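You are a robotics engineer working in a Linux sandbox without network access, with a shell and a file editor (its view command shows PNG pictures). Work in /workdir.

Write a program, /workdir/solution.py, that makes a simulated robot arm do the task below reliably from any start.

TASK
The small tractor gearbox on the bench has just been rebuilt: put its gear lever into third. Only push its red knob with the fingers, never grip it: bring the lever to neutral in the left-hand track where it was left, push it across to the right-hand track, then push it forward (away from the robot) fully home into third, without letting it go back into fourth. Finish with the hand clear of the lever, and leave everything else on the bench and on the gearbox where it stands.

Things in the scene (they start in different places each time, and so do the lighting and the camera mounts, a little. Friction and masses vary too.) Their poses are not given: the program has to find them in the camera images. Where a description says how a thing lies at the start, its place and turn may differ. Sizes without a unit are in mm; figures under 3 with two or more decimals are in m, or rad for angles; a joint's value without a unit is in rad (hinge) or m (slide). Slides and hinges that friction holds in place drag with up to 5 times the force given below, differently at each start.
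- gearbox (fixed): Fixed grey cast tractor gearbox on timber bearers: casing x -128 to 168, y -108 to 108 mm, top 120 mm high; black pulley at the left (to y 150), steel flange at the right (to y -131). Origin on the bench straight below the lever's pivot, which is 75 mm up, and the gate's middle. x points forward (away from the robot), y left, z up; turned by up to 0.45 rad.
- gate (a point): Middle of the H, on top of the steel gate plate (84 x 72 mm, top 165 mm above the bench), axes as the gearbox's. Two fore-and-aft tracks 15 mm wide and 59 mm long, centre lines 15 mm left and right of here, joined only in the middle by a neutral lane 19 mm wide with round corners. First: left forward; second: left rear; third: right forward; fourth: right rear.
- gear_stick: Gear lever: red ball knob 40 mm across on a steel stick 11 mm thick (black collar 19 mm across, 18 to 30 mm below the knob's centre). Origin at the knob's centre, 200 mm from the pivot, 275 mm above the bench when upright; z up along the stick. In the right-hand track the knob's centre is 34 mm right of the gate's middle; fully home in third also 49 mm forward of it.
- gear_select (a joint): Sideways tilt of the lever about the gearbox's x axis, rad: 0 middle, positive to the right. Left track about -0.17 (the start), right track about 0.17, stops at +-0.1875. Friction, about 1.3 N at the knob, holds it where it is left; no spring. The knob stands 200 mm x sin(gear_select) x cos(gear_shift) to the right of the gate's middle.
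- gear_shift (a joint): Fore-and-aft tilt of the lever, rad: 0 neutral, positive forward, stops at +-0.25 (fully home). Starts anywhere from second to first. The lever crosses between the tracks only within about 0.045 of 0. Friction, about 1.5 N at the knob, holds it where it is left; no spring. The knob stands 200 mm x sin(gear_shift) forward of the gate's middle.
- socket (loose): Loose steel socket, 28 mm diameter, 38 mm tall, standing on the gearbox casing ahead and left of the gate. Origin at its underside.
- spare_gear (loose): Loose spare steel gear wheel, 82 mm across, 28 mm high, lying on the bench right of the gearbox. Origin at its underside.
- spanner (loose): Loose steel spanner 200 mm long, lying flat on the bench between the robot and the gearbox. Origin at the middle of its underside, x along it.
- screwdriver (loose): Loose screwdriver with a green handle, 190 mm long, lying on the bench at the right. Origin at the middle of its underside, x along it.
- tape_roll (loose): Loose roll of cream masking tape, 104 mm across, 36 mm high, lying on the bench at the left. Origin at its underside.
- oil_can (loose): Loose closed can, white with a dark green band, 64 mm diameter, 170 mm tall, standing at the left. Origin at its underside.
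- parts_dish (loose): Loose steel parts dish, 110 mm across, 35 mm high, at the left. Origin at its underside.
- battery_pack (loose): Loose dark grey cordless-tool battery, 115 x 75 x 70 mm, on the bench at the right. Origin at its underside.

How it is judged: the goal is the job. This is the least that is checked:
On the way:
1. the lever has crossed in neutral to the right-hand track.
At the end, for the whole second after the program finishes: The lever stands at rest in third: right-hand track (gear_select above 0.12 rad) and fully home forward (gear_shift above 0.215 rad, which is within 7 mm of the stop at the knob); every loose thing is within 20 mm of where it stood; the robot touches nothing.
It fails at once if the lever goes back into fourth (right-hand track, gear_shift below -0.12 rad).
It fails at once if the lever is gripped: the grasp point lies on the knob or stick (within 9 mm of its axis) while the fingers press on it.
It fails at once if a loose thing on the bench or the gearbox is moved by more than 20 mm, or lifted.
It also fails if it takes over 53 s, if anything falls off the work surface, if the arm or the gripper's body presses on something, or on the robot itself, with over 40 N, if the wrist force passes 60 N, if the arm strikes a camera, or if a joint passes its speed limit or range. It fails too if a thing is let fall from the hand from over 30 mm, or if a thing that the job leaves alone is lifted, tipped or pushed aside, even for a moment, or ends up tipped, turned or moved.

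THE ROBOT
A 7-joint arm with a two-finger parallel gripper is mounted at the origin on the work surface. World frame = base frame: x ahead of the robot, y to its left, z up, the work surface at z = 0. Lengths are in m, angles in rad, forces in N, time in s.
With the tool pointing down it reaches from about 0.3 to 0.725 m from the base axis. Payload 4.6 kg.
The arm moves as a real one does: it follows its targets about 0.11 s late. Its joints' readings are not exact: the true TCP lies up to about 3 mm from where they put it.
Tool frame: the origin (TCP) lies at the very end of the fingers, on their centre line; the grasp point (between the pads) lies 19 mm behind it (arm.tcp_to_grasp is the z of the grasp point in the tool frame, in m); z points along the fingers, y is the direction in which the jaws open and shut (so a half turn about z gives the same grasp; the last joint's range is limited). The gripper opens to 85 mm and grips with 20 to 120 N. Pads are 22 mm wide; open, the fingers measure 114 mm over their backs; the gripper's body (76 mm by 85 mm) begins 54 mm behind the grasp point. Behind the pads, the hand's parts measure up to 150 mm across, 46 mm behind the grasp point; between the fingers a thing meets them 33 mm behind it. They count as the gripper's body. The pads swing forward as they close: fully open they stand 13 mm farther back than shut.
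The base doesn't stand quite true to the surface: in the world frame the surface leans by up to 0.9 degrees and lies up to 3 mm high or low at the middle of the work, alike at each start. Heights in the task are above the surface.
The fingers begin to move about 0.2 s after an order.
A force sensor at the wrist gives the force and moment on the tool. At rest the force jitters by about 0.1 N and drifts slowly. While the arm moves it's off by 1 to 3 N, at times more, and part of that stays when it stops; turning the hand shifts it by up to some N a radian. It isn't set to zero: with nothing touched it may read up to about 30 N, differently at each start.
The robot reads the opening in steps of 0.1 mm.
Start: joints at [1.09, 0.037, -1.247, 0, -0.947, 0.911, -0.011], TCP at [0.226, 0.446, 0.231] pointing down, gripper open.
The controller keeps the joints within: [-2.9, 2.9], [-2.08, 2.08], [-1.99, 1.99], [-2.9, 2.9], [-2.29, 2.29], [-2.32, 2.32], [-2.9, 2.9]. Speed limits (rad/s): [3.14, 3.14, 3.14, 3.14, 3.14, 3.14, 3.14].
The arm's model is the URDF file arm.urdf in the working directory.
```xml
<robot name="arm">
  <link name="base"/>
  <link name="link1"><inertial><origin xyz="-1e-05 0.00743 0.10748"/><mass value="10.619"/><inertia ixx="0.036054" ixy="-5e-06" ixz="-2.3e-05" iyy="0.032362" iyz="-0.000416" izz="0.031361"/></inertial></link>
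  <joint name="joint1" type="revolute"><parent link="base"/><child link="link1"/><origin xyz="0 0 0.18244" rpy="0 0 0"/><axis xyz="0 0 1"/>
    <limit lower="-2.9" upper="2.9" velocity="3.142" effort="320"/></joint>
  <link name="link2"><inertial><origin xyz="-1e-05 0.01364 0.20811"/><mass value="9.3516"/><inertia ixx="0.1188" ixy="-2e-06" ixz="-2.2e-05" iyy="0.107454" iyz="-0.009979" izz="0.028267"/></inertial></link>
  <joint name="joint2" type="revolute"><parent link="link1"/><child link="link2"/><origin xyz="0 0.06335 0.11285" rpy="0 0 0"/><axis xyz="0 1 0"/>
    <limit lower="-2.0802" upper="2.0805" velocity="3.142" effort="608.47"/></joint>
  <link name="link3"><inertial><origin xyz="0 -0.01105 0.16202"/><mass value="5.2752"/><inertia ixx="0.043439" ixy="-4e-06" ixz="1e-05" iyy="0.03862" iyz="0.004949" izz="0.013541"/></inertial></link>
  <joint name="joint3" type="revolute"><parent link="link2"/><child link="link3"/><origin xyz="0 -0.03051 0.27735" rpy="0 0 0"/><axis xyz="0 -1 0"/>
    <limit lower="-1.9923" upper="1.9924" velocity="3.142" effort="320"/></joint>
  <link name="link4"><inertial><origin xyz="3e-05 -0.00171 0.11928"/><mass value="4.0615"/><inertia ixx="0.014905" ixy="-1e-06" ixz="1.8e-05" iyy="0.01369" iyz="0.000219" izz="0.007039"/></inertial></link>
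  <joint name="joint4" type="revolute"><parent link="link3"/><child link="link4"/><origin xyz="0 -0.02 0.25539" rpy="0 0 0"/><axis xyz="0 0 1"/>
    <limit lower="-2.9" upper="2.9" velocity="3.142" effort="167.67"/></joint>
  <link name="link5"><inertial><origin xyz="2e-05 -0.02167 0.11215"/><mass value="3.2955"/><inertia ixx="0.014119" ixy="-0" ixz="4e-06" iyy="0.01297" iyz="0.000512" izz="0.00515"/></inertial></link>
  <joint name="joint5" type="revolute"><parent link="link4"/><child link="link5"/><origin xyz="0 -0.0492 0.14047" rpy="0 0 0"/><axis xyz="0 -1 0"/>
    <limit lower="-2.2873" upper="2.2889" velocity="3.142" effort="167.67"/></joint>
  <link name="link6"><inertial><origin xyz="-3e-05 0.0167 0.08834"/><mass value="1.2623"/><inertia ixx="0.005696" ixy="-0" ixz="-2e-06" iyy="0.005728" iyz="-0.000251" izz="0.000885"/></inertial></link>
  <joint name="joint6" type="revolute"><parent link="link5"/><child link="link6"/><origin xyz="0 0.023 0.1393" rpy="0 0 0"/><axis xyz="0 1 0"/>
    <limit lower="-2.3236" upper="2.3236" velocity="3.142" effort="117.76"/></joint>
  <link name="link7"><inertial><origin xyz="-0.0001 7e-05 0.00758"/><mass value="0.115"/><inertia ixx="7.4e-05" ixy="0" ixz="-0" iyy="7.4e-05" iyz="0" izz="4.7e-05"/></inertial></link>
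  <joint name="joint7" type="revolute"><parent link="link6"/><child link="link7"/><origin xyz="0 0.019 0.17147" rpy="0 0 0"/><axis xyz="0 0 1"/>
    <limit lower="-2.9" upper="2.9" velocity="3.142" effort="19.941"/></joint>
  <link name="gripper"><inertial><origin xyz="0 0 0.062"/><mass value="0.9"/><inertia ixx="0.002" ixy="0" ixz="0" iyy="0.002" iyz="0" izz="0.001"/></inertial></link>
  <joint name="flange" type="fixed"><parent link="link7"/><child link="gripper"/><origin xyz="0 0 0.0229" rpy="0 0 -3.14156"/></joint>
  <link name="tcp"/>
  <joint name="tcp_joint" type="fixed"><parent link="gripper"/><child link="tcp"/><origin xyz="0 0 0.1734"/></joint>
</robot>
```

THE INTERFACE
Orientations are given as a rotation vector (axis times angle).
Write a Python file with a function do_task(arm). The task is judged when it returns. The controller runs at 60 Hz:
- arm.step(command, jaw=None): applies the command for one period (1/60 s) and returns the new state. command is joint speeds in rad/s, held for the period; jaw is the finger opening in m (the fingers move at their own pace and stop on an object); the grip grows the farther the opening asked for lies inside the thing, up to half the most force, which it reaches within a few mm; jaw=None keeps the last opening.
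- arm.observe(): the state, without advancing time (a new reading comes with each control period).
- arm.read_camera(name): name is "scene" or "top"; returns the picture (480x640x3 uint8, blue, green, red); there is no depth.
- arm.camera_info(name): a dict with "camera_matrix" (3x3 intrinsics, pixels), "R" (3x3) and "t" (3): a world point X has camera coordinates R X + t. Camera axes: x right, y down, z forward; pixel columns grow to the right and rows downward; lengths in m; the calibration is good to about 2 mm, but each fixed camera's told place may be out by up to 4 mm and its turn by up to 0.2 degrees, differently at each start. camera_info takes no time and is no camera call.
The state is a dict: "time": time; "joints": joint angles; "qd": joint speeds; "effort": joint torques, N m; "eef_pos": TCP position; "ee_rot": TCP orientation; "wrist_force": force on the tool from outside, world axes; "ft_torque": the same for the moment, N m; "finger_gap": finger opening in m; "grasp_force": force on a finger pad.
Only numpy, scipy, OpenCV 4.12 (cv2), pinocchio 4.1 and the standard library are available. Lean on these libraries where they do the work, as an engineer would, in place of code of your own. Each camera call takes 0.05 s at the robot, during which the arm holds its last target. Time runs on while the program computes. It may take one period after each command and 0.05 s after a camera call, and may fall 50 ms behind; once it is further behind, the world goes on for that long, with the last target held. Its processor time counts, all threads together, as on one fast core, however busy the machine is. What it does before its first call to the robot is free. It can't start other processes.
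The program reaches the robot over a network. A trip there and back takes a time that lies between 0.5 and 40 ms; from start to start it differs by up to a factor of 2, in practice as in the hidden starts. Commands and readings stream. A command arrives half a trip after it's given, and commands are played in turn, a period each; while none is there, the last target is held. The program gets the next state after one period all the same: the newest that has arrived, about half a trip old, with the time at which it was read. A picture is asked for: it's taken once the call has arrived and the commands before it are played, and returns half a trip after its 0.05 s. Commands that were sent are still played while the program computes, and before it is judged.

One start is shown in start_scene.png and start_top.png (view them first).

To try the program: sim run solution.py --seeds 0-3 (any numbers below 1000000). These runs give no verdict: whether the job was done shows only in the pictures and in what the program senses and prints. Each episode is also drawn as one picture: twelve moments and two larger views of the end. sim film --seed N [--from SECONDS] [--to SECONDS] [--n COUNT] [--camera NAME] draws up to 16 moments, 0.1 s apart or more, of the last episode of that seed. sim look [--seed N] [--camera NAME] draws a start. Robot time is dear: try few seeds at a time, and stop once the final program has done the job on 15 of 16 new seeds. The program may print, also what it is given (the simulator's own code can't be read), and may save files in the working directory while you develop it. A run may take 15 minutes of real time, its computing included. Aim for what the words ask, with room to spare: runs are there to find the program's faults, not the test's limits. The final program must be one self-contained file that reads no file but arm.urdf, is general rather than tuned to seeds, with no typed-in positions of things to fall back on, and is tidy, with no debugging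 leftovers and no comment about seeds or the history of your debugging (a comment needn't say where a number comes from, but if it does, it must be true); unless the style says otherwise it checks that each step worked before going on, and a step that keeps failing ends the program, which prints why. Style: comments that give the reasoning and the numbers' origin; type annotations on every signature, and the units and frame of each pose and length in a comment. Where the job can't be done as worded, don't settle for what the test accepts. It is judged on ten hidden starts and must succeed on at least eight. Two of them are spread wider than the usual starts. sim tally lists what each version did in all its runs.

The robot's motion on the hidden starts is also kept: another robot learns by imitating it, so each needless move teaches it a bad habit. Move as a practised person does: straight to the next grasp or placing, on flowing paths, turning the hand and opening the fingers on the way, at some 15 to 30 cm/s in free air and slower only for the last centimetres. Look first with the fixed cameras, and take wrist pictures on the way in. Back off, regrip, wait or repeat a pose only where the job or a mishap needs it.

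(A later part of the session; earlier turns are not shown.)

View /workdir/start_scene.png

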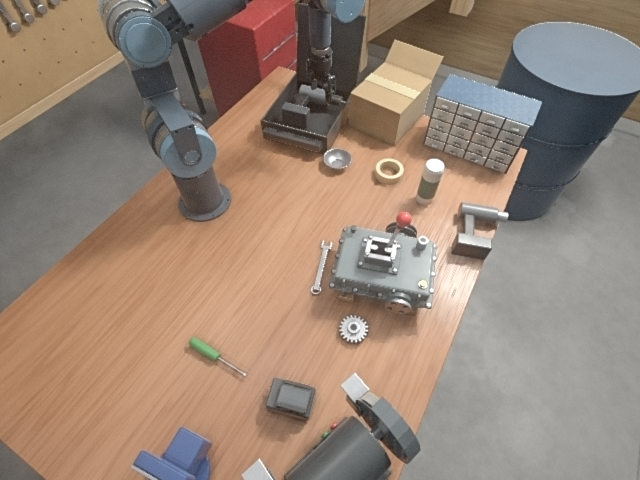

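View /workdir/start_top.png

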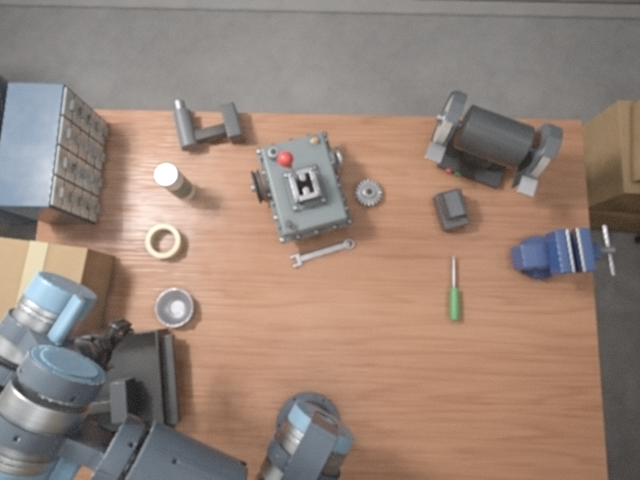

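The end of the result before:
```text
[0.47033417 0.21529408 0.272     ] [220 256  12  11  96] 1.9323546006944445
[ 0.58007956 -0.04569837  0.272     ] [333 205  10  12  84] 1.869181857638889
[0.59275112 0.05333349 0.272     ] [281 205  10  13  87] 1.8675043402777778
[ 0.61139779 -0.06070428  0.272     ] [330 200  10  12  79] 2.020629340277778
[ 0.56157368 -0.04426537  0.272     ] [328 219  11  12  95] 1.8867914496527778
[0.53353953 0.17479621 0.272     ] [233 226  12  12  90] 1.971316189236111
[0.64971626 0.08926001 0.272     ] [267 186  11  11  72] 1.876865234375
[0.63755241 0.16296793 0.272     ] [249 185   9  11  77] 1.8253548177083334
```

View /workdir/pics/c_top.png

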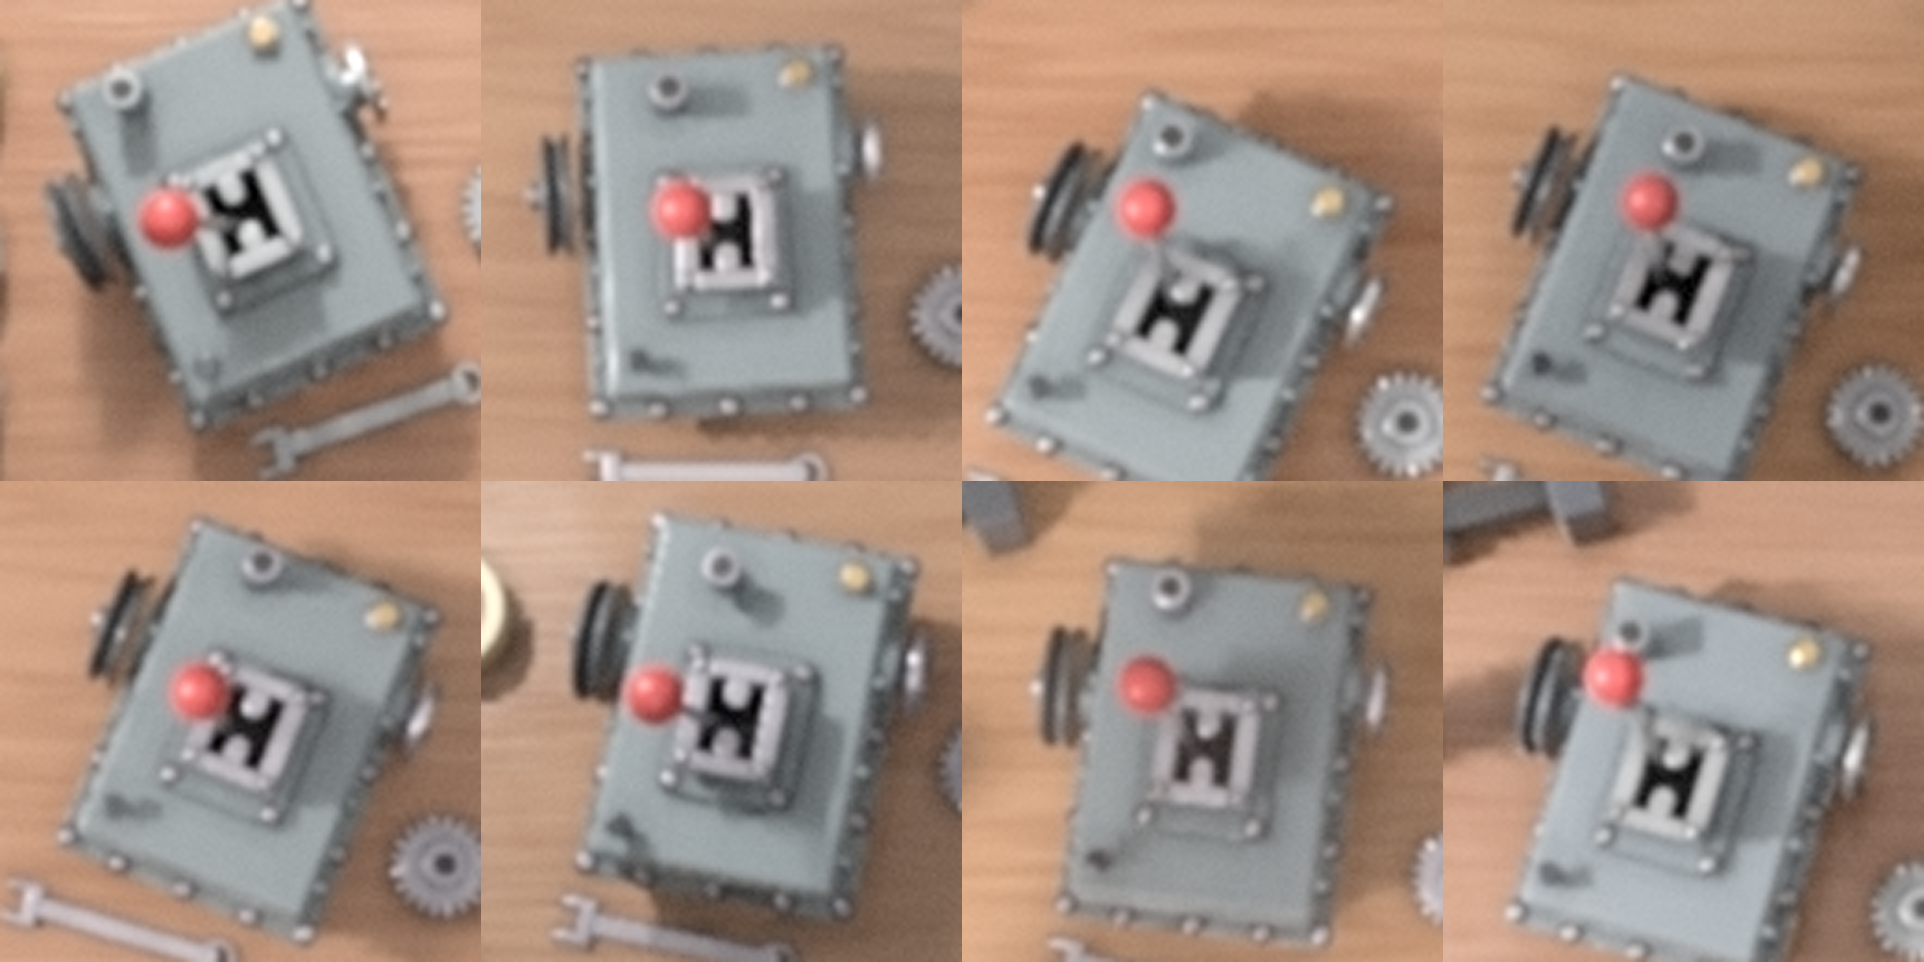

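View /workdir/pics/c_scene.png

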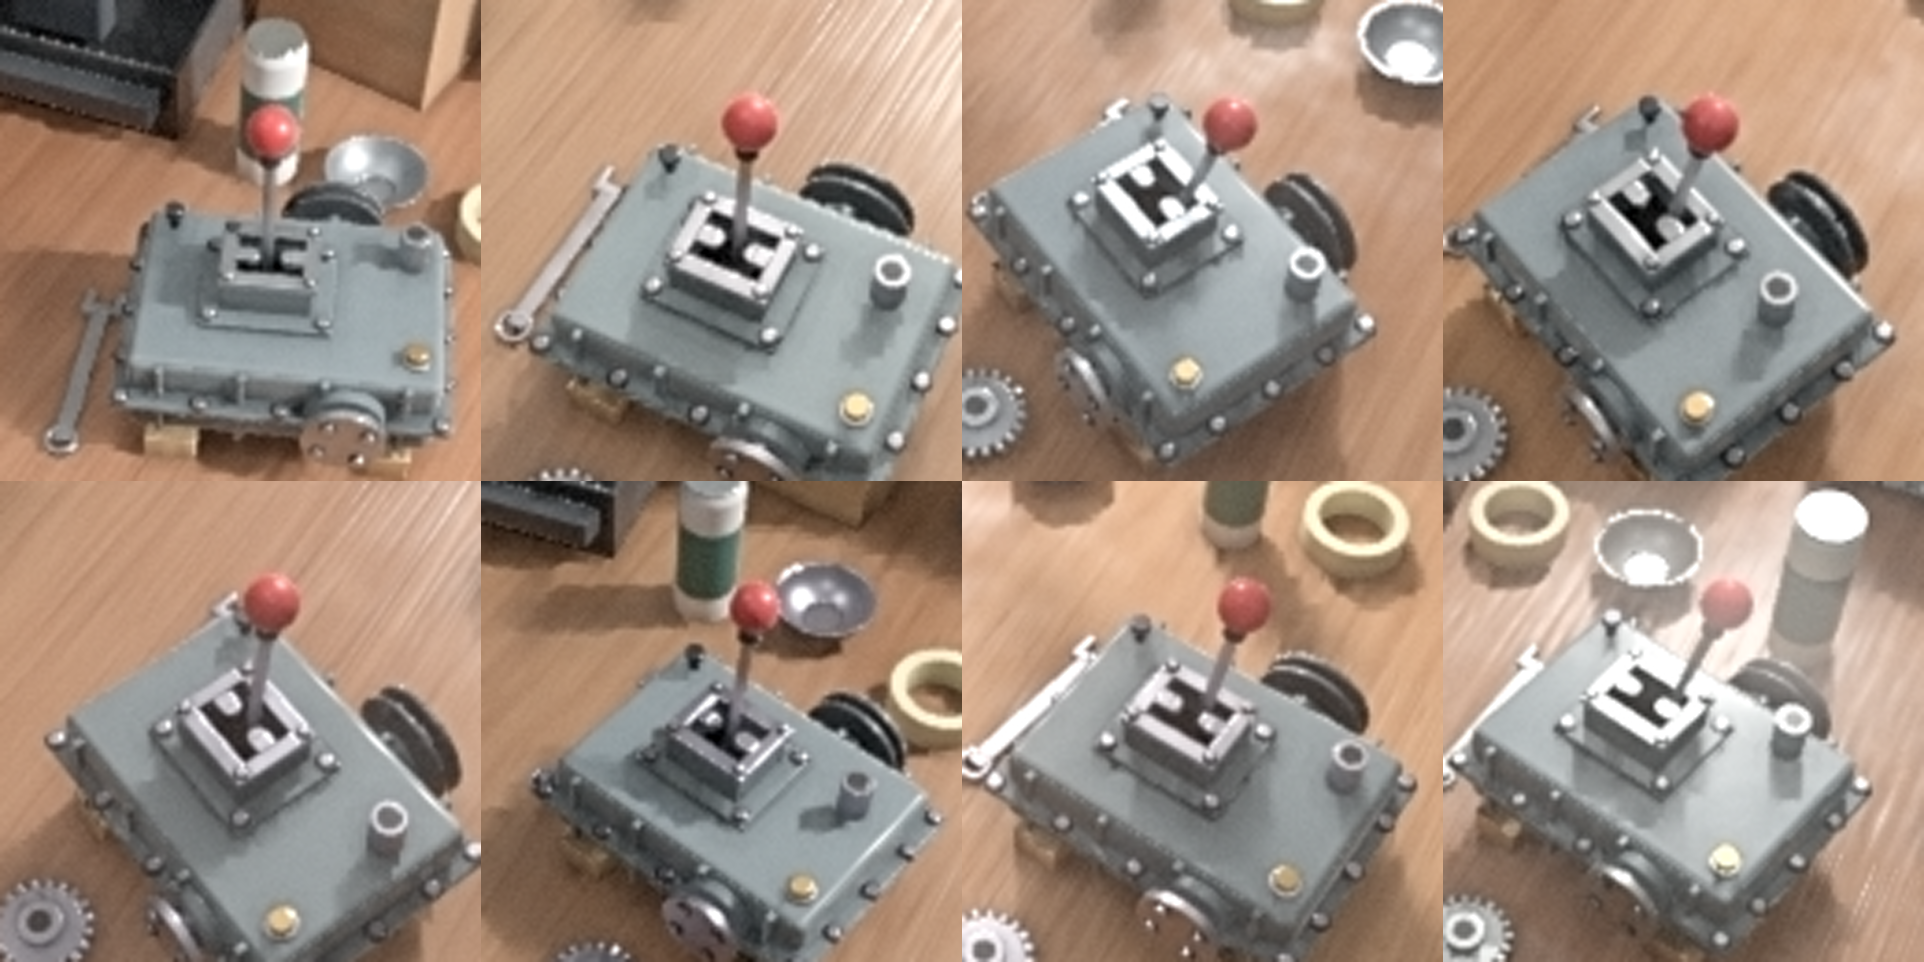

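```bash
cd /workdir; cat > vis.py <<'E'
from __future__ import annotations

from dataclasses import dataclass
from typing import Any, Callable

import cv2
import numpy as np
import pinocchio as pin
from scipy.interpolate import CubicSpline
from scipy.ndimage import gaussian_filter1d, map_coordinates
from scipy.optimize import least_squares
from scipy.spatial.transform import Rotation

Array = np.ndarray
cv2.setNumThreads(1)

# Gearbox frame: origin on the bench below the pivot, x forward, y left, z up.
# Lengths in m and angles in rad, from the task's description.
PIVOT = np.array([0.0, 0.0, 0.075])
GATE_HEIGHT = 0.165
LEVER_LENGTH = 0.200
KNOB_RADIUS = 0.020
TRACK_SELECT = 0.17  # sideways tilt in the middle of either track
SELECT_STOP = 0.1875
SHIFT_STOP = 0.25


class TaskError(RuntimeError):
    """A step of the job could not be done; the message says why."""


def knob_at(select: float, shift: float) -> Array:
    """Knob centre (m, gearbox frame) for the lever's two tilts (rad)."""
    along = [np.sin(shift), -np.sin(select) * np.cos(shift), np.cos(select) * np.cos(shift)]
    return PIVOT + LEVER_LENGTH * np.array(along)


def tilts_of(knob: Array) -> tuple[float, float]:
    """The lever's (select, shift) in rad for a knob centre (m, gearbox frame)."""
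    x, y, z = knob - PIVOT
    return float(np.arctan2(-y, z)), float(np.arctan2(x, np.hypot(y, z)))


def turn_about(axis: str, angle: float) -> Array:
    """Rotation matrix for a turn (rad) about a coordinate axis."""
    return Rotation.from_euler(axis, angle).as_matrix()


# ---------------------------------------------------------------- vision


class View:
    """One picture with its camera's calibration."""

    def __init__(self, picture: Array, info: dict[str, Any]) -> None:
        self.picture = picture
        self.K, self.R, self.t = (np.asarray(info[key], float) for key in ("camera_matrix", "R", "t"))
        self.eye = -self.R.T @ self.t  # m, world

    def project(self, points: Array) -> Array:
        """Pixels (column, row) of points (..., 3; m, world)."""
        pixels = (points @ self.R.T + self.t) @ self.K.T
        return pixels[..., :2] / pixels[..., 2:]

    def ray(self, pixel: Array) -> Array:
        """Unit direction (world) from the camera through a pixel."""
        direction = self.R.T @ np.linalg.solve(self.K, np.append(pixel, 1.0))
        return direction / np.linalg.norm(direction)

    def at_height(self, pixel: Array, height: float) -> Array:
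        """The point (m, world) seen at a pixel if it lies at this height (m, world)."""
        direction = self.ray(pixel)
        return self.eye + direction * (height - self.eye[2]) / direction[2]

    def size_in_pixels(self, length: float, point: Array) -> float:
        """Apparent size of a length (m) at a point (m, world)."""
        return float(self.K[0, 0] * length / (self.R @ point + self.t)[2])

    def plan(self, image: Array, centre: Array, yaw: float, half: float, step: float) -> Array:
        """Resample an image onto the level square about centre (m, world), turned by yaw (rad).

        Rows run along the square's x and columns along its y, step (m) apart, out to +-half (m).
        """
        count = round(half / step)
        axes = turn_about("z", yaw)[:, [1, 0]] * step
        corner = centre - count * axes.sum(axis=1)
        homography = self.K @ np.column_stack([self.R @ axes, self.R @ corner + self.t])
        return cv2.warpPerspective(image, homography, (2 * count + 1,) * 2, borderMode=cv2.BORDER_REPLICATE,
                                   flags=cv2.INTER_CUBIC | cv2.WARP_INVERSE_MAP)

    def grey(self) -> Array:
        """Brightness, 0 to 255."""
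        return cv2.cvtColor(self.picture, cv2.COLOR_BGR2GRAY).astype(np.float32)

    def redness(self) -> Array:
        """R - 2G + B: high on the knob even in glare, and low on grey and on the orange bench."""
        return cv2.transform(self.picture.astype(np.float32), np.array([[1.0, -2.0, 1.0]]))


def red_balls(view: View, height: float) -> list[Array]:
    """Centres (pixels) of the red blobs that have the knob's size if they lie at this height (m, world)."""
    redness = cv2.GaussianBlur(view.redness(), (0, 0), 0.7)
    _, _, stats, centres = cv2.connectedComponentsWithStats((redness > 60).astype(np.uint8))
    found = []
    for (_, _, width, tall, area), centre in zip(stats[1:], centres[1:]):
        if area < 30:
            continue
        radius = view.size_in_pixels(KNOB_RADIUS, view.at_height(centre, height))
        if 0.4 < area / (np.pi * radius**2) < 1.7 and max(width, tall) < 3 * radius:
            found.append(fit_outline(redness, centre, radius))
    return found


def fit_outline(redness: Array, centre: Array, radius: float) -> Array:
    """Centre (pixels) of the circle of known radius (pixels) on which the red fades out.

    The fit is robust, so that a finger hiding part of the outline does not pull it aside.
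    """
    angles = np.linspace(0, 2 * np.pi, 48, endpoint=False)
    spokes = np.column_stack([np.cos(angles), np.sin(angles)])
    reach = np.linspace(0.4 * radius, 1.6 * radius, 49)
    samples = centre + spokes[:, None] * reach[:, None]
    profiles = map_coordinates(redness, [samples[..., 1], samples[..., 0]], order=1, mode="nearest")
    edges = centre + spokes * reach[gaussian_filter1d(profiles, 4, order=1).argmin(axis=1), None]
    return least_squares(lambda c: np.linalg.norm(edges - c, axis=1) - radius, centre, loss="cauchy", f_scale=0.5).x


def find_knob(views: list[View]) -> list[Array]:
    """The knob's pixel in each of two views: the pair of red balls that agree on one place at its height."""
    height = knob_at(TRACK_SELECT, SHIFT_STOP / 2)[2]
    first, second = (red_balls(view, height) for view in views)
    pairs = [(np.linalg.norm(views[0].at_height(a, height) - views[1].at_height(b, height)), [a, b])
             for a in first for b in second]
    gap, pixels = min(pairs, key=lambda pair: pair[0], default=(np.inf, []))
    if gap > 0.035:
        raise TaskError("the cameras do not agree on a red knob")
    return pixels


def find_yaw(views: list[View], middle: Array) -> float:
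    """The gearbox's turn (rad, world) from the straight edges about its middle (m, world).

    Level edges keep their direction in a plan view whatever their height. At the right turn they lie
    along rows and columns, so the summed gradients peak. The box is turned by less than 45 degrees.
    """
    step, half = 0.002, 0.19
    grid = np.arange(-round(half / step), round(half / step) + 1) * step
    x, y = np.meshgrid(grid, grid, indexing="ij")
    edges = []
    for view in views:
        plan = view.plan(view.grey(), middle, 0.0, half, step)
        gx, gy = np.gradient(cv2.GaussianBlur(np.log(plan.clip(0) + 30), (0, 0), 1.0))
        strength = np.hypot(gx, gy) * (np.hypot(x, y) < half)
        keep = strength > np.percentile(strength, 80)
        edges.append((x[keep], y[keep], gx[keep] / np.sqrt(strength[keep]), gy[keep] / np.sqrt(strength[keep])))

    def alignment(yaw: float) -> float:
        total = 0.0
        for px, py, gx, gy in edges:
            for angle in (yaw, yaw + np.pi / 2):
                c, s = np.cos(angle), np.sin(angle)
                bins = ((px * c + py * s + half) / (step / 4)).astype(int)
                total += np.sum(gaussian_filter1d(np.bincount(bins, gx * c + gy * s), 3) ** 2)
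        return total

    coarse = max(np.arange(-0.76, 0.77, 0.02), key=alignment)
    return float(max(coarse + np.arange(-0.02, 0.021, 0.004), key=alignment))


def gate_template(step: float) -> Array:
    """The gate plate in plan, step (m) to a pixel: 1 on steel, 0 in the H. Rows run along x."""
    x, y = np.meshgrid(*(np.abs(np.arange(-round(h / step), round(h / step) + 1)) * step for h in (0.038, 0.032)),
                       indexing="ij")
    # Between the tracks stand two round-ended tongues, 15 mm wide, which leave the 19 mm lane.
    tongue = np.hypot(np.minimum(x - 0.017, 0), y) < 0.0075
    steel = tongue | (x > 0.0295) | (y > 0.0225)
    return cv2.GaussianBlur(steel.astype(np.float32), (0, 0), 0.002 / step)


def find_gate(view: View, knob: Array, yaw: float) -> tuple[Array, float]:
    """The gate's middle (m, world) as this camera sees it, and the match's correlation.

    knob (m, world) is the knob's centre in the same view; the lever stands in the left-hand track.
    """
    step, half = 0.001, 0.105
    turn = turn_about("z", yaw)
    guess = knob - turn @ knob_at(-TRACK_SELECT, 0.0)
    guess[2] = GATE_HEIGHT
    plan = view.plan(view.grey(), guess, yaw, half, step)
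    template = gate_template(step)
    ones = np.ones_like(template)
    gate = None
    for _ in range(2):
        # Leave out what the knob hides, and the stick too once the pivot is roughly known.
        shown = np.ones(view.picture.shape[:2], np.float32)
        top = np.round(view.project(knob)).astype(int).tolist()
        cv2.circle(shown, top, round(view.size_in_pixels(KNOB_RADIUS, knob)) + 1, 0, -1)
        if gate is not None:
            pivot = gate + PIVOT - [0, 0, GATE_HEIGHT]
            foot = pivot + (knob - pivot) * (GATE_HEIGHT - pivot[2]) / (knob[2] - pivot[2])
            cv2.line(shown, top, np.round(view.project(foot)).astype(int).tolist(), 0, 4)
        weight = view.plan(shown, guess, yaw, half, step).clip(0, 1)
        n, i, ii, t, tt, it = (cv2.matchTemplate(a, b, cv2.TM_CCORR) for a, b in (
            (weight, ones), (weight * plan, ones), (weight * plan**2, ones),
            (weight, template), (weight, template**2), (weight * plan, template)))
        score = (it - i * t / n) / np.sqrt(np.maximum((ii - i * i / n) * (tt - t * t / n), 1.0))
        # The track's side is known, so the gate lies within 15 mm of the guess across it.
        rows, columns = (np.array(score.shape) - 1) // 2
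        score = cv2.resize(score[:, columns - 15:columns + 16], None, fx=5, fy=5, interpolation=cv2.INTER_CUBIC)
        peak = np.array(np.unravel_index(score.argmax(), score.shape))
        offset = (peak - (np.array(score.shape) - 1) / 2) * step / 5
        gate = guess + turn @ np.append(offset, 0.0)
    return gate, float(score.max())
E
cat > tv.py <<'E'
from vis import *
import pickle,glob,time
np.set_printoptions(precision=1,suppress=True,linewidth=200)
tiles=[]
for f in sorted(glob.glob('data/*.pkl')):
    d=pickle.load(open(f,'rb')); t0=time.time()
    vs=[View(d[n][0],d[n+'_i']) for n in('top','scene')]
    px=find_knob(vs); ks=[v.at_height(p,.27) for v,p in zip(vs,px)]
    mid=np.mean(ks,0)+[0.02,-.034,-.15]
    yaw=find_yaw(vs,mid); t1=time.time()
    out=[];col=[];gs=[]
    for v,p,k in zip(vs,px,ks):
        g,s=find_gate(v,k,yaw); gs.append(g)
        pv=g+[0,0,-.09]; r=v.ray(p); b=r@(pv-v.eye); l=b-np.sqrt(b*b-(pv-v.eye)@(pv-v.eye)+.04); kk=turn_about('z',-yaw)@(v.eye+l*r-pv)
        out+=[kk*1e3,round(s,2)]
        im=v.plan(v.picture,g,yaw,.06,.0005); T=gate_template(.0005); c,_=cv2.findContours((T<.5).astype(np.uint8),cv2.RETR_LIST,cv2.CHAIN_APPROX_NONE,offset=(120-64,120-76)); cv2.drawContours(im,c,-1,(0,255,0),1); col.append(im[::-1,::-1])
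    t2=time.time()
    tiles.append(np.vstack(col))
    print(np.round([yaw,find_yaw(vs[:1],mid),find_yaw(vs[1:],mid)],3).tolist(),*out,gs[0]*1e3,(gs[1]-gs[0])*1e3,round(t1-t0,2),round(t2-t1,2))
cv2.imwrite('pics/g.png',np.vstack([np.hstack(tiles[i:i+8]) for i in range(0,len(tiles)-7,8)]))
E
python3 tv.py
```

View /workdir/pics/g.png

```text
[0.392, 0.38, 0.396] [ -5.   33.5 197.1] 0.91 [ -5.1  36.9 196.5] 0.89 [493.4 187.8 165. ] [ 5.3 -8.9  0. ] 0.04 0.02
[0.064, 0.076, 0.056] [ -5.   35.3 196.8] 0.91 [ -5.4  37.7 196.3] 0.93 [587.4 -74.4 165. ] [ 1.1 -0.9  0. ] 0.03 0.02
[-0.44, -0.432, -0.444] [ 39.8  34.  193. ] 0.91 [ 41.2  34.1 192.7] 0.94 [543.2  45.3 165. ] [-5.9  0.4  0. ] 0.03 0.02
[-0.372, -0.368, -0.372] [ 21.   35.4 195.7] 0.93 [ 24.2  32.9 195.8] 0.91 [579.8 -80.8 165. ] [-4.2  1.4  0. ] 0.03 0.02
[-0.376, -0.376, -0.38] [-11.5  34.3 196.7] 0.94 [-10.7  35.5 196.5] 0.91 [559.4 -75.5 165. ] [1.1 1.8 0. ] 0.03 0.02
[-0.204, -0.2, -0.204] [ -6.9  35.1 196.8] 0.92 [-15.4  41.4 195.1] 0.83 [538.  141.7 165. ] [ 3.4 -5.4  0. ] 0.03 0.02
[-0.116, -0.096, -0.136] [ 12.4  34.  196.7] 0.94 [ 13.2  33.  196.8] 0.92 [631.3  59.9 165. ] [3.6 0.4 0. ] 0.03 0.02
Traceback (most recent call last):
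  File "/workdir/tv.py", line 8, in <module>
    px=find_knob(vs); ks=[v.at_height(p,.27) for v,p in zip(vs,px)]
  File "/workdir/vis.py", line 136, in find_knob
    raise TaskError("the cameras do not agree on a red knob")
vis.TaskError: the cameras do not agree on a red knob
```

```text
The path /workdir/pics/g.png does not exist. Please provide a valid path.
```

```bash
cd /workdir; cat > t2.py <<'E'
from vis import *
import pickle,glob
tiles=[]
for f in sorted(glob.glob('data/*.pkl')):
    d=pickle.load(open(f,'rb'))
    vs=[View(d[n][0],d[n+'_i']) for n in('top','scene')]
    k=vs[0].at_height(red_balls(vs[0],.27)[0],.27)
    col=[]
    for v in vs:
        p=v.project(k).astype(int); r=v.redness()[p[1]-20:p[1]+20,p[0]-20:p[0]+20]
        print(np.percentile(r,[10,50,80,92,97]),[v.at_height(b,.27).round(3) for b in red_balls(v,.27)])
        col.append(cv2.resize((r*1.5+40).clip(0,255).astype(np.uint8),None,fx=6,fy=6,interpolation=0))
    tiles.append(np.vstack(col))
cv2.imwrite('pics/g.png',np.hstack(tiles))
E
python3 t2.py
```

View /workdir/pics/g.png

```text
[ -6.    -1.    14.    80.08 113.  ] [array([0.476, 0.217, 0.27 ])]
[ -1.    12.    17.    52.08 101.03] [array([0.479, 0.213, 0.27 ])]
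[ -6.    -1.    16.    81.08 110.03] [array([ 0.581, -0.04 ,  0.27 ])]
[-1.   10.   15.   62.08 92.  ] [array([ 0.58 , -0.037,  0.27 ])]
[ -5.     1.    18.    85.08 114.  ] [array([0.593, 0.059, 0.27 ])]
[-2.   10.   14.   49.08 74.  ] [array([0.59 , 0.057, 0.27 ])]
[ -4.   0.  11.  71. 101.] [array([ 0.612, -0.055,  0.27 ])]
[-4.   10.   14.   60.   83.03] [array([ 0.61 , -0.057,  0.27 ])]
[ -5.     3.    17.    80.08 110.  ] [array([ 0.562, -0.039,  0.27 ])]
[-1. 15. 18. 56. 79.] [array([ 0.563, -0.036,  0.27 ])]
[ -5.     6.    15.2   76.   104.03] [array([0.539, 0.178, 0.27 ])]
[-18.     9.    12.    48.08  83.03] [array([0.535, 0.18 , 0.27 ])]
[-3.    4.   14.   71.   99.03] [array([0.648, 0.092, 0.27 ])]
[ 4.   10.   13.2  49.08 74.  ] [array([0.651, 0.093, 0.27 ])]
[ -3.     3.    20.    84.08 115.  ] [array([0.64 , 0.171, 0.27 ])]
[-1.    4.   10.   28.   47.03] []
```

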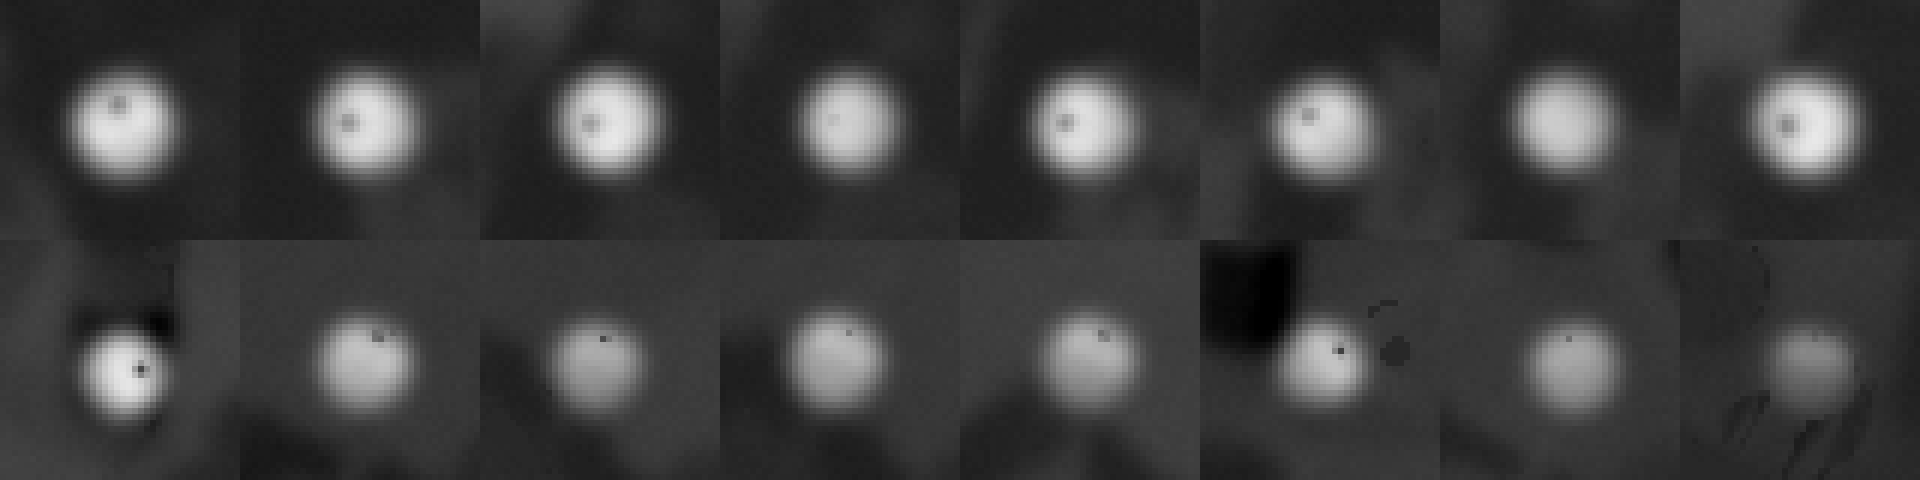

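```bash
cd /workdir; python3 - <<'E'
s=open('vis.py').read()
a=s.index('def red_balls'); b=s.index('def find_yaw')
s=s[:a]+'''def find_knob(view: View, around: Array, within: float) -> Array:
    """The knob's centre (pixels): the best red disc of its size within a distance (m) of a point (m, world)."""
    redness = cv2.GaussianBlur(view.redness(), (0, 0), 0.7)
    radius = view.size_in_pixels(KNOB_RADIUS, around)
    # A disc must be redder than what lies beside it on every side, which rules out big red things.
    # Contrast is used, not a fixed level, because glare can halve the knob's redness.
    width = 2 * round(1.5 * radius) + 1
    spots = cv2.morphologyEx(redness, cv2.MORPH_TOPHAT, np.ones((width, width), np.uint8))
    contrast = cv2.GaussianBlur(spots, (0, 0), 0.6 * radius)
    allowed = np.zeros(contrast.shape, np.uint8)
    cv2.circle(allowed, np.round(view.project(around)).astype(int).tolist(),
               round(view.size_in_pixels(within, around)), 1, -1)
    _, best, _, peak = cv2.minMaxLoc(contrast, allowed)
    if best < MIN_KNOB_CONTRAST:
        raise TaskError("the red knob cannot be seen")
    return fit_outline(redness, np.array(peak, float), radius)


'''+s[s.index('def fit_outline'):s.index('def find_knob')]+s[b:]
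s=s.replace("SHIFT_STOP = 0.25\n",'''SHIFT_STOP = 0.25

MIN_KNOB_CONTRAST = 18.0
MIN_GATE_MATCH = 0.7

# The shut fingers are the pusher. Half their size (m) along the tool's x and y: pads are 22 mm wide,
# and each finger is (114 - 85) / 2 mm thick.
FINGER_HALF = np.array([0.011, 0.0145])
TOUCH_DEPTH = 0.014  # m from the fingers' end up to where they meet the knob
STANDOFF = 0.014  # m of air left beside the knob, twice the cameras' and the arm's likely joint error

PERIOD = 1 / 60  # s
TRAVEL_SPEED = 0.28  # m/s in free air
NEAR_SPEED = 0.15  # m/s round the knob
PUSH_SPEED = 0.06  # m/s while pushing
FEEL_SPEED = 0.015  # m/s where a stop may be met
ACCELERATION = 0.7  # m/s^2
''',1)
s+='''

@dataclass
class Gearbox:
    """Where the gearbox stands, and how to read its lever from the scene camera."""

    origin: Array  # m, world
    turn: Array  # rotation, gearbox to world
    scene_error: Array  # m, world: how far the scene camera misplaces things here

    def to_world(self, point: Array) -> Array:
        """World position (m) of points (..., 3; m, gearbox frame)."""
        return self.origin + point @ self.turn.T

    def to_local(self, point: Array) -> Array:
        """Gearbox-frame position (m) of a point (m, world)."""
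        return (point - self.origin) @ self.turn

    def read_knob(self, view: View) -> Array:
        """Knob centre (m, gearbox frame): where its line of sight meets the sphere it moves on."""
        direction = view.ray(find_knob(view, self.to_world(knob_at(0.0, 0.0)), 0.085)) @ self.turn
        eye = self.to_local(view.eye - self.scene_error)
        along = (PIVOT - eye) @ direction
        miss_squared = np.sum((PIVOT - eye) ** 2) - along**2
        return eye + direction * (along - np.sqrt(max(LEVER_LENGTH**2 - miss_squared, 0.0)))


def look(arm: Any, camera: str) -> View:
    """Take a picture."""
    return View(arm.read_camera(camera), arm.camera_info(camera))


def locate(top: View, scene: View) -> tuple[Gearbox, Array]:
    """The gearbox, and the knob's centre (m, gearbox frame), with the lever in the left-hand track."""
    height = knob_at(TRACK_SELECT, 0.0)[2]
    # The search covers what the arm can reach in front of it.
    top_pixel = find_knob(top, np.array([0.5, 0.0, height]), 0.42)
    seen = top.at_height(top_pixel, height)
    scene_pixel = find_knob(scene, seen, 0.035)
    # The casing's middle: about 20 mm ahead of the knob, 34 mm to its right, 120 mm up.
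    yaw = find_yaw([top, scene], np.append(seen[:2] + [0.020, -0.034], 0.120))
    turn = turn_about("z", yaw)

    # Knob and gate are compared within the top picture, so that camera's mounting error cancels.
    gate, match = find_gate(top, seen, yaw)
    if match < MIN_GATE_MATCH:
        raise TaskError(f"the gate's H was not recognised (match {match:.2f})")
    origin = gate - [0.0, 0.0, GATE_HEIGHT]
    for _ in range(3):
        knob = (top.at_height(top_pixel, height) - origin) @ turn
        height = PIVOT[2] + np.sqrt(LEVER_LENGTH**2 - knob[0] ** 2 - knob[1] ** 2)

    # For the place in the world, both lines of sight and the known height are about equally good.
    def offsets(point: Array) -> Array:
        return np.array([np.cross(np.cross(ray, point - view.eye), ray)
                         for view, ray in ((top, top.ray(top_pixel)), (scene, scene.ray(scene_pixel)))])

    place = least_squares(lambda point: np.append(offsets(point), point[2] - height), seen).x
    return Gearbox(place - turn @ knob, turn, -offsets(place)[1]), knob


# ---------------------------------------------------------------- motion


def curve(*controls: Array) -> Array:
    """Points along a smooth curve from the first control point to the last, drawn towards the others."""
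    degree = min(3, len(controls) - 1)
    knots = np.r_[np.zeros(degree), np.linspace(0, 1, len(controls) - degree + 1), np.ones(degree)]
    return BSpline(knots, np.array(controls), degree)(np.linspace(0, 1, 60 * len(controls)))


def schedule(*legs: tuple[Array, float]) -> Array:
    """One position a period along legs of (points in m, top speed in m/s), from rest to rest."""
    points = np.vstack([leg for leg, _ in legs])
    limits = np.concatenate([np.full(len(leg), speed) for leg, speed in legs])
    travelled = np.r_[0, np.cumsum(np.linalg.norm(np.diff(points, axis=0), axis=1))]
    s, ds = np.linspace(0, travelled[-1], max(int(travelled[-1] / 0.0005), 8), retstep=True)
    path = np.column_stack([np.interp(s, travelled, column) for column in points.T])
    bend = np.linalg.norm(gaussian_filter1d(np.gradient(path, ds, axis=0), 3, axis=0, order=1), axis=1) / ds
    squared = np.minimum(np.interp(s, travelled, limits) ** 2, ACCELERATION / np.maximum(bend, 1e-6))
    squared[[0, -1]] = 0
    # v^2 may change by at most 2 a s, both in speeding up and in braking.
    ramp = 2 * ACCELERATION * s
    squared = np.minimum.accumulate(squared - ramp) + ramp
    squared = np.minimum.accumulate((squared + ramp)[::-1])[::-1] - ramp
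    speed = np.sqrt(squared.clip(0))
    times = np.r_[0, np.cumsum(2 * ds / (speed[:-1] + speed[1:]))]
    ticks = np.arange(-2 * PERIOD, times[-1] + 3 * PERIOD, PERIOD)
    steps = np.column_stack([np.interp(ticks, times, column) for column in path.T])
    return uniform_filter1d(steps, 5, axis=0, mode="nearest")


class Hand:
    """Steers the TCP by joint speeds, keeping count of the joint target they add up to."""

    def __init__(self, arm: Any, model: pin.Model) -> None:
        self.arm, self.model, self.data = arm, model, model.createData()
        self.frame = model.getFrameId("tcp")
        self.state = arm.observe()
        self.joints = np.array(self.state["joints"], float)
        pose = self.pose_of(self.joints)
        self.position = pose.translation.copy()  # m, world: the TCP's target
        self.rotation = pose.rotation.copy()  # tool to world

    def pose_of(self, joints: Array) -> pin.SE3:
        """The TCP's pose (m, world) for joint angles (rad)."""
        pin.framesForwardKinematics(self.model, self.data, joints)
        return self.data.oMf[self.frame]

    def step(self, position: Array, rotation: Array) -> None:
        """Move the target to a nearby TCP pose (m, world) in one period, with the fingers shut."""
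        joints = self.joints.copy()
        for _ in range(2):
            pose = self.pose_of(joints)
            error = np.r_[position - pose.translation, pin.log3(rotation @ pose.rotation.T)]
            jacobian = pin.computeFrameJacobian(self.model, self.data, joints, self.frame, pin.LOCAL_WORLD_ALIGNED)
            joints += jacobian.T @ np.linalg.solve(jacobian @ jacobian.T + 1e-5 * np.eye(6), error)
        speeds = (joints - self.joints) / PERIOD
        if np.any(np.abs(speeds) > 0.8 * self.model.velocityLimit) or np.any(
                np.abs(joints) > self.model.upperPositionLimit - 0.05):
            raise TaskError("the lever is out of the arm's reach")
        self.state = self.arm.step(speeds, jaw=0.0)
        self.joints, self.position, self.rotation = joints, position, rotation

    def rest(self, seconds: float) -> None:
        """Hold the target, to let the lagging arm arrive."""
        for _ in range(round(seconds / PERIOD)):
            self.step(self.position, self.rotation)


# ---------------------------------------------------------------- the job

FORWARD, BACK, RIGHT = np.array([1.0, 0, 0]), np.array([-1.0, 0, 0]), np.array([0, -1.0, 0])
UP = np.array([0, 0, 1.0])


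class Shifter:
    """Pushes the knob with the sides of the shut fingers. Positions are in m, in the gearbox frame."""

    def __init__(self, hand: Hand, box: Gearbox, knob: Array) -> None:
        self.hand, self.box, self.knob = hand, box, knob
        self.error = np.zeros(3)
        self.tool = self.choose_tool()  # rotation, tool to gearbox

    def choose_tool(self) -> Array:
        """Fingers down and square to the tracks, the wrist leant towards the base only if reach needs it."""
        farthest = self.knob * [0, 1, 1] + FORWARD * (max(self.knob[0], 0.0) + 0.05)
        for lean in np.arange(0.0, 0.4, 0.02):
            tool = turn_about("y", -lean) @ turn_about("x", np.pi)
            # The last bending joint is 368 mm behind the TCP (URDF); 0.68 m leaves the elbow some bend.
            if np.hypot(*self.box.to_world(farthest - 0.368 * tool[:, 2])[:2]) < 0.68:
                break
        return tool

    def beside(self, knob: Array, direction: Array, gap: float = 0.0) -> Array:
        """The TCP position that faces the knob at this place, gap (m) short of pushing it in a direction."""
        facing = np.array([direction[0], -direction[1]])  # in the tool's x and y
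        return knob - self.tool @ np.append(facing * (FINGER_HALF + KNOB_RADIUS + gap), -TOUCH_DEPTH) - self.error

    def route(self, direction: Array) -> list[tuple[Array, float]]:
        """Legs that bring the hand round the knob's left side to face it, ready to push in a direction."""
        here = self.box.to_local(self.hand.position)
        goal = self.beside(self.knob, direction, STANDOFF)
        left = self.beside(self.knob, RIGHT, STANDOFF)
        if np.linalg.norm(here - goal) > 0.15:
            # From afar, rise over the things on the bench and swing in along the line of the push.
            entry = goal - 0.02 * direction
            swing = [entry - 0.07 * RIGHT + 0.01 * UP] if direction[0] else []
            rise = here + 0.25 * (goal - here) * [1, 1, 0] + 0.07 * UP
            return [(curve(here, rise, *swing, entry, goal), TRAVEL_SPEED)]
        ends = {side: self.beside(self.knob, way, STANDOFF) for side, way in ((-1, FORWARD), (1, BACK))}
        side_now = int(np.sign(here[0] - left[0])) if abs(here[0] - left[0]) > 0.018 else 0
        side_next = -int(direction[0])
        controls = [here]
        if side_now != side_next:
            if side_now:
                controls += [ends[side_now], ends[side_now] + (left - ends[side_now]) * [0, 1, 0]]
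            else:
                controls += [here + (left - here) * [0, 1, 0]]
            if side_next:
                controls += [goal + (left - goal) * [0, 1, 0]]
        return [(curve(*controls, goal), NEAR_SPEED)]

    def follow(self, legs: list[tuple[Array, float]], watch: Callable[[], bool] = bool) -> bool:
        """Run along legs, turning to the working orientation on the way; True if watch cut the move short."""
        positions = self.box.to_world(schedule(*legs))
        start = self.hand.rotation
        turn = pin.log3(self.box.turn @ self.tool @ start.T)
        shares = (np.arange(1, len(positions) + 1) / (0.6 * len(positions))).clip(0, 1)
        for position, share in zip(positions, shares):
            self.hand.step(position, pin.exp3(turn * share**2 * (3 - 2 * share)) @ start)
            if watch():
                return True
        return False

    def look(self) -> tuple[float, float]:
        """Read the lever's (select, shift) in rad."""
        self.knob = self.box.read_knob(look(self.hand.arm, "scene"))
        print("look", self.hand.state["time"], self.knob * 1e3)
        return tilts_of(self.knob)

    def to_neutral(self) -> None:
        direction = BACK if self.knob[0] > 0 else FORWARD
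        goal = knob_at(tilts_of(self.knob)[0], 0.0)
        line = curve(self.beside(self.knob, direction, STANDOFF), self.beside(self.knob, direction),
                     self.beside(goal, direction))
        self.follow(self.route(direction) + [(line, PUSH_SPEED)])
        self.hand.rest(0.1)
        self.knob = goal

    def to_stop(self, direction: Array, goal: Array) -> None:
        here = self.box.to_local(self.hand.position)
        stop = self.beside(goal, direction)
        slow = stop - 0.008 * direction
        axis = self.box.turn @ direction
        zero = self.hand.state["wrist_force"]

        def met() -> bool:
            return (zero - self.hand.state["wrist_force"]) @ axis > 13

        hit = self.follow([(curve(here, self.beside(self.knob, direction), slow), PUSH_SPEED),
                           (curve(slow, stop + 0.008 * direction), FEEL_SPEED)], met)
        print("stop", hit, self.hand.state["time"], (self.box.to_local(self.hand.state["eef_pos"]) - stop) * 1e3)
        self.knob = goal


def do_task(arm: Any) -> None:
    np.set_printoptions(precision=1, suppress=True)
    model = pin.buildModelFromUrdf("arm.urdf")
    box, knob = locate(look(arm, "top"), look(arm, "scene"))
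    hand = Hand(arm, model)
    s = Shifter(hand, box, knob)
    arm.info = box, s.tool
    print("start", box.origin * 1e3, knob * 1e3, box.scene_error * 1e3, "yaw %.2f lean %.2f" % (np.arcsin(box.turn[1, 0]), s.tool[0, 2]))
    if abs(knob[0]) > 0.004:
        s.to_neutral()
    s.follow(s.route(RIGHT))
    s.look()
    s.to_stop(RIGHT, knob_at(SELECT_STOP, 0))
    s.follow(s.route(FORWARD))
    s.look()
    s.to_stop(FORWARD, knob_at(SELECT_STOP, SHIFT_STOP))
    here = box.to_local(hand.position)
    s.follow([(curve(here, here + 0.03 * BACK, here + 0.05 * BACK + 0.06 * UP), NEAR_SPEED)])
    hand.rest(0.15)
    s.look()
'''
s=s.replace('CubicSpline','BSpline').replace('gaussian_filter1d, map_coordinates','gaussian_filter1d, map_coordinates, uniform_filter1d')
open('draft.py','w').write(s)
E
cat > wrap.txt <<'E'

_inner = do_task
class _Rec:
    def __init__(s, a): s.a=a; s.log=[]; s.pics=[]; s.tcp_to_grasp=a.tcp_to_grasp
    def observe(s): return s.a.observe()
    def camera_info(s,n): return s.a.camera_info(n)
    def read_camera(s,n):
        p=s.a.read_camera(n); s.pics.append((n,len(s.log),p,s.a.camera_info(n))); return p
    def step(s,c,jaw=None):
        st=s.a.step(c,jaw=jaw); s.log.append((np.array(c),st)); return st
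_locate=locate; _B=[]
def locate(*a):
    r=_locate(*a); _B.append((r[0].origin,r[0].turn,r[1])); return r
def do_task(arm):
    import pickle,os,time
    r=_Rec(arm)
    try: _inner(r)
    finally:
        os.makedirs('logs',exist_ok=True)
        n='%d_%d'%(_B[0][0][0]*1e3,_B[0][0][1]*1e3) if _B else 'x%d'%time.time_ns()
        print('log',n)
        pickle.dump(dict(log=r.log,pics=r.pics,box=_B),open(f'logs/{n}.pkl','wb'))
E
cat > t3.py <<'E'
from draft import *
import pickle,glob,time
np.set_printoptions(precision=1,suppress=True,linewidth=200)
m=pin.buildModelFromUrdf('arm.urdf')
for f in sorted(glob.glob('data/*.pkl')):
    d=pickle.load(open(f,'rb'))
    for j in (0,1):
        vs=[View(d[n][j],d[n+'_i']) for n in('top','scene')]
        b,k=locate(*vs); print(b.origin*1e3,k*1e3,b.scene_error*1e3,b.read_knob(vs[1])*1e3)
class A:
    def __init__(s): s.q=d['s']['joints'].copy(); s.t=0; s.mx=0
    def observe(s):
        dd=m.createData(); pin.framesForwardKinematics(m,dd,s.q)
        return dict(joints=s.q,time=s.t,wrist_force=np.zeros(3),eef_pos=dd.oMf[m.getFrameId('tcp')].translation.copy())
    def step(s,c,jaw=None): s.q=s.q+c/60; s.t+=1/60; s.mx=max(s.mx,abs(c).max()); return s.observe()
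    def read_camera(s,n): return d[n][0]
    def camera_info(s,n): return d[n+'_i']
a=A(); do_task(a); print(a.q,a.mx)
E
python3 t3.py
```

```text
[494.9 187.1  -1.8] [ -5.4  33.4 272.1] [ 1.1 -1.4 -2. ] [ -5.2  34.2 272. ]
[494.9 186.9  -1.7] [ -5.4  33.4 272.1] [ 1.  -1.3 -1.9] [ -4.7  33.8 272.1]
[588.3 -73.7  -0.1] [ -5.5  35.2 271.8] [0.7 0.4 0. ] [ -9.3  36.5 271.4]
[588.3 -73.8  -0.1] [ -5.5  35.8 271.7] [0.6 0.4 0.1] [ -5.   36.3 271.6]
[541.3  44.6   0.6] [ 39.3  33.7 268.2] [-1.7 -0.4  0.2] [ 39.1  33.6 268.2]
[539.9  44.4   1.1] [ 39.3  33.7 268.2] [-2.7 -0.6  0.4] [ 39.5  33.9 268.1]
[578.8 -81.8  -0.2] [ 20.6  35.5 270.8] [-0.9 -1.  -0.4] [ 20.8  35.7 270.7]
[578.8 -81.6  -0.1] [ 20.7  35.3 270.8] [-0.9 -0.9 -0.3] [ 17.5  34.4 271.2]
[559.1 -74.5   0.7] [-11.3  34.3 271.7] [-0.1  1.   0.7] [-12.4  34.  271.7]
[559.  -74.5   0.6] [-11.3  34.3 271.7] [0.  1.  0.6] [-12.1  33.9 271.7]
[537.9 140.7  -0.3] [-10.   38.3 271.1] [-0.4 -0.7 -0.5] [ -7.2  35.4 271.7]
[537.6 141.   -0.3] [ -9.7  37.8 271.2] [-0.4 -0.7 -0.5] [ -6.7  34.9 271.8]
[635.3  61.1  -1. ] [ 11.7  33.9 271.8] [ 3.3  0.9 -0. ] [ 12.   34.2 271.7]
[631.7  59.5  -0.5] [ 15.8  35.6 271.2] [ 0.2 -0.6 -0.5] [ 15.9  35.  271.3]
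[597.2 144.3  -1.8] [ 36.3  37.  268.2] [ 1.8 -1.  -1.4] [ 36.4  37.  268.1]
[597.3 144.1  -1.8] [ 36.1  37.  268.2] [ 1.8 -1.  -1.4] [ 36.1  36.9 268.2]
start [597.2 144.3  -1.8] [ 36.3  37.  268.2] [ 1.8 -1.  -1.4] yaw -0.25 lean 0.10
look 4.433333333333323 [ 36.4  37.  268.1]
stop False 7.216666666666646 [ 0. -8.  0.]
look 8.099999999999982 [ 36.4  37.  268.1]
stop False 10.983333333333459 [ 8. -0. -0.]
look 12.000000000000176 [ 36.4  37.  268.1]
[ 0.2  0.2 -0.9 -0.  -0.8  1.1  0.5] 0.6318184399480575
```

```bash
cd /workdir; python3 - <<'E'
s=open('draft.py').read()
a=s.index('def fit_outline'); b=s.index('def find_yaw')
s=s[:a]+'''def fit_outline(redness: Array, centre: Array, radius: float) -> Array:
    """Centre (pixels) of the circle, of about this radius (pixels), on which the red fades out.

    The fit is robust, so that a highlight or a finger on the outline does not pull it aside.
    """
    angles = np.linspace(0, 2 * np.pi, 48, endpoint=False)
    spokes = np.column_stack([np.cos(angles), np.sin(angles)])
    reach = np.linspace(0.4 * radius, 1.6 * radius, 49)
    for _ in range(2):
        samples = centre + spokes[:, None] * reach[:, None]
        profiles = map_coordinates(redness, [samples[..., 1], samples[..., 0]], order=1, mode="nearest")
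        edges = centre + spokes * reach[gaussian_filter1d(profiles, 4, order=1).argmin(axis=1), None]
        fit = least_squares(lambda c: np.append(np.linalg.norm(edges - c[:2], axis=1) - c[2], c[2] - radius),
                               np.append(centre, radius), loss="soft_l1", f_scale=0.3)
        centre = fit.x[:2]
    if DBG: print('r',radius,fit.x[2]/radius,np.std(fit.fun[:-1]))
    return centre

DBG=0
'''+s[b:]
open('draft.py','w').write(s)
E
python3 t3.py | head -16;  sed 's/^m=pin/import draft; draft.DBG=1\nm=pin/' t3.py > t4.py; python3 t4.py | grep '^r' | head -48 | awk '{printf "%.1f %.2f %.2f | ",$2,$3,$4; if(NR%6==0)print ""}'
```

```text
[494.5 186.5  -2. ] [ -5.4  33.6 272.1] [ 0.6 -1.9 -2.3] [ -5.4  33.8 272.1]
[494.5 186.5  -1.9] [ -5.4  33.6 272.1] [ 0.6 -1.9 -2.3] [ -5.3  33.6 272.1]
[587.  -74.7   0. ] [ -4.3  35.4 271.8] [-0.5 -0.4 -0.1] [ -4.3  35.4 271.8]
[587.2 -74.6   0. ] [ -4.3  35.4 271.8] [-0.5 -0.4 -0.1] [ -4.3  35.3 271.8]
[539.8  44.1   1.1] [ 40.6  34.8 267.7] [-2.9 -0.8  0.3] [ 40.5  34.8 267.7]
[539.8  44.2   1.1] [ 40.6  34.8 267.7] [-3.  -0.8  0.4] [ 40.6  34.8 267.7]
[577.2 -81.4   0.9] [ 22.8  35.3 270.5] [-2.3 -0.6  0.3] [ 22.9  35.2 270.5]
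[577.2 -81.5   0.9] [ 22.8  35.3 270.5] [-2.3 -0.6  0.4] [ 22.8  35.3 270.5]
[559.1 -74.7   0.5] [-10.3  35.1 271.6] [0.  0.8 0.5] [-10.4  35.2 271.6]
[559.1 -74.7   0.5] [-10.3  35.1 271.6] [0.1 0.9 0.5] [-10.4  35.2 271.6]
[537.5 141.1  -0.2] [ -8.5  36.4 271.5] [-0.4 -0.6 -0.4] [ -8.5  36.4 271.5]
[537.6 141.   -0.2] [ -8.5  36.4 271.5] [-0.4 -0.6 -0.4] [ -8.5  36.4 271.5]
[633.3  60.4  -0.5] [ 13.7  34.3 271.6] [1.7 0.5 0. ] [ 13.7  34.3 271.6]
[633.2  60.4  -0.5] [ 13.7  34.3 271.6] [ 1.6  0.5 -0. ] [ 13.7  34.3 271.6]
[596.6 144.5  -1.3] [ 37.4  37.1 268. ] [ 1.4 -0.6 -0.9] [ 37.3  37.2 267.9]
[596.8 144.6  -1.3] [ 37.2  36.9 268.1] [ 1.4 -0.7 -1. ] [ 37.2  36.9 268. ]
8.1 0.96 0.15 | 6.7 0.92 0.08 | 6.8 0.90 0.08 | 8.1 0.96 0.18 | 6.7 0.92 0.11 | 6.8 0.90 0.09 | 
8.1 0.93 0.24 | 7.7 0.90 0.71 | 7.9 0.88 0.69 | 8.1 0.93 0.18 | 7.7 0.90 0.71 | 7.9 0.88 0.70 | 
8.3 0.92 0.13 | 7.4 0.92 0.53 | 7.4 0.93 0.53 | 8.3 0.92 0.13 | 7.4 0.92 0.53 | 7.4 0.92 0.54 | 
8.1 0.89 0.12 | 7.9 0.92 0.16 | 8.0 0.92 0.16 | 8.1 0.89 0.12 | 7.9 0.92 0.15 | 8.0 0.91 0.15 | 
8.1 0.93 0.27 | 7.8 0.92 0.48 | 7.9 0.91 0.27 | 8.1 0.92 0.26 | 7.8 0.92 0.49 | 7.9 0.90 0.27 | 
8.2 0.90 0.19 | 6.9 0.93 0.21 | 7.0 0.91 0.18 | 8.2 0.91 0.16 | 6.9 0.93 0.23 | 7.0 0.91 0.22 | 
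8.2 0.89 0.12 | 7.4 0.92 0.14 | 7.5 0.90 0.13 | 8.2 0.89 0.15 | 7.4 0.92 0.14 | 7.5 0.90 0.13 | 
8.2 0.94 0.22 | 7.2 0.95 0.42 | 7.2 0.95 0.42 | 8.2 0.94 0.21 | 7.2 0.96 0.41 | 7.2 0.95 0.40 |
```

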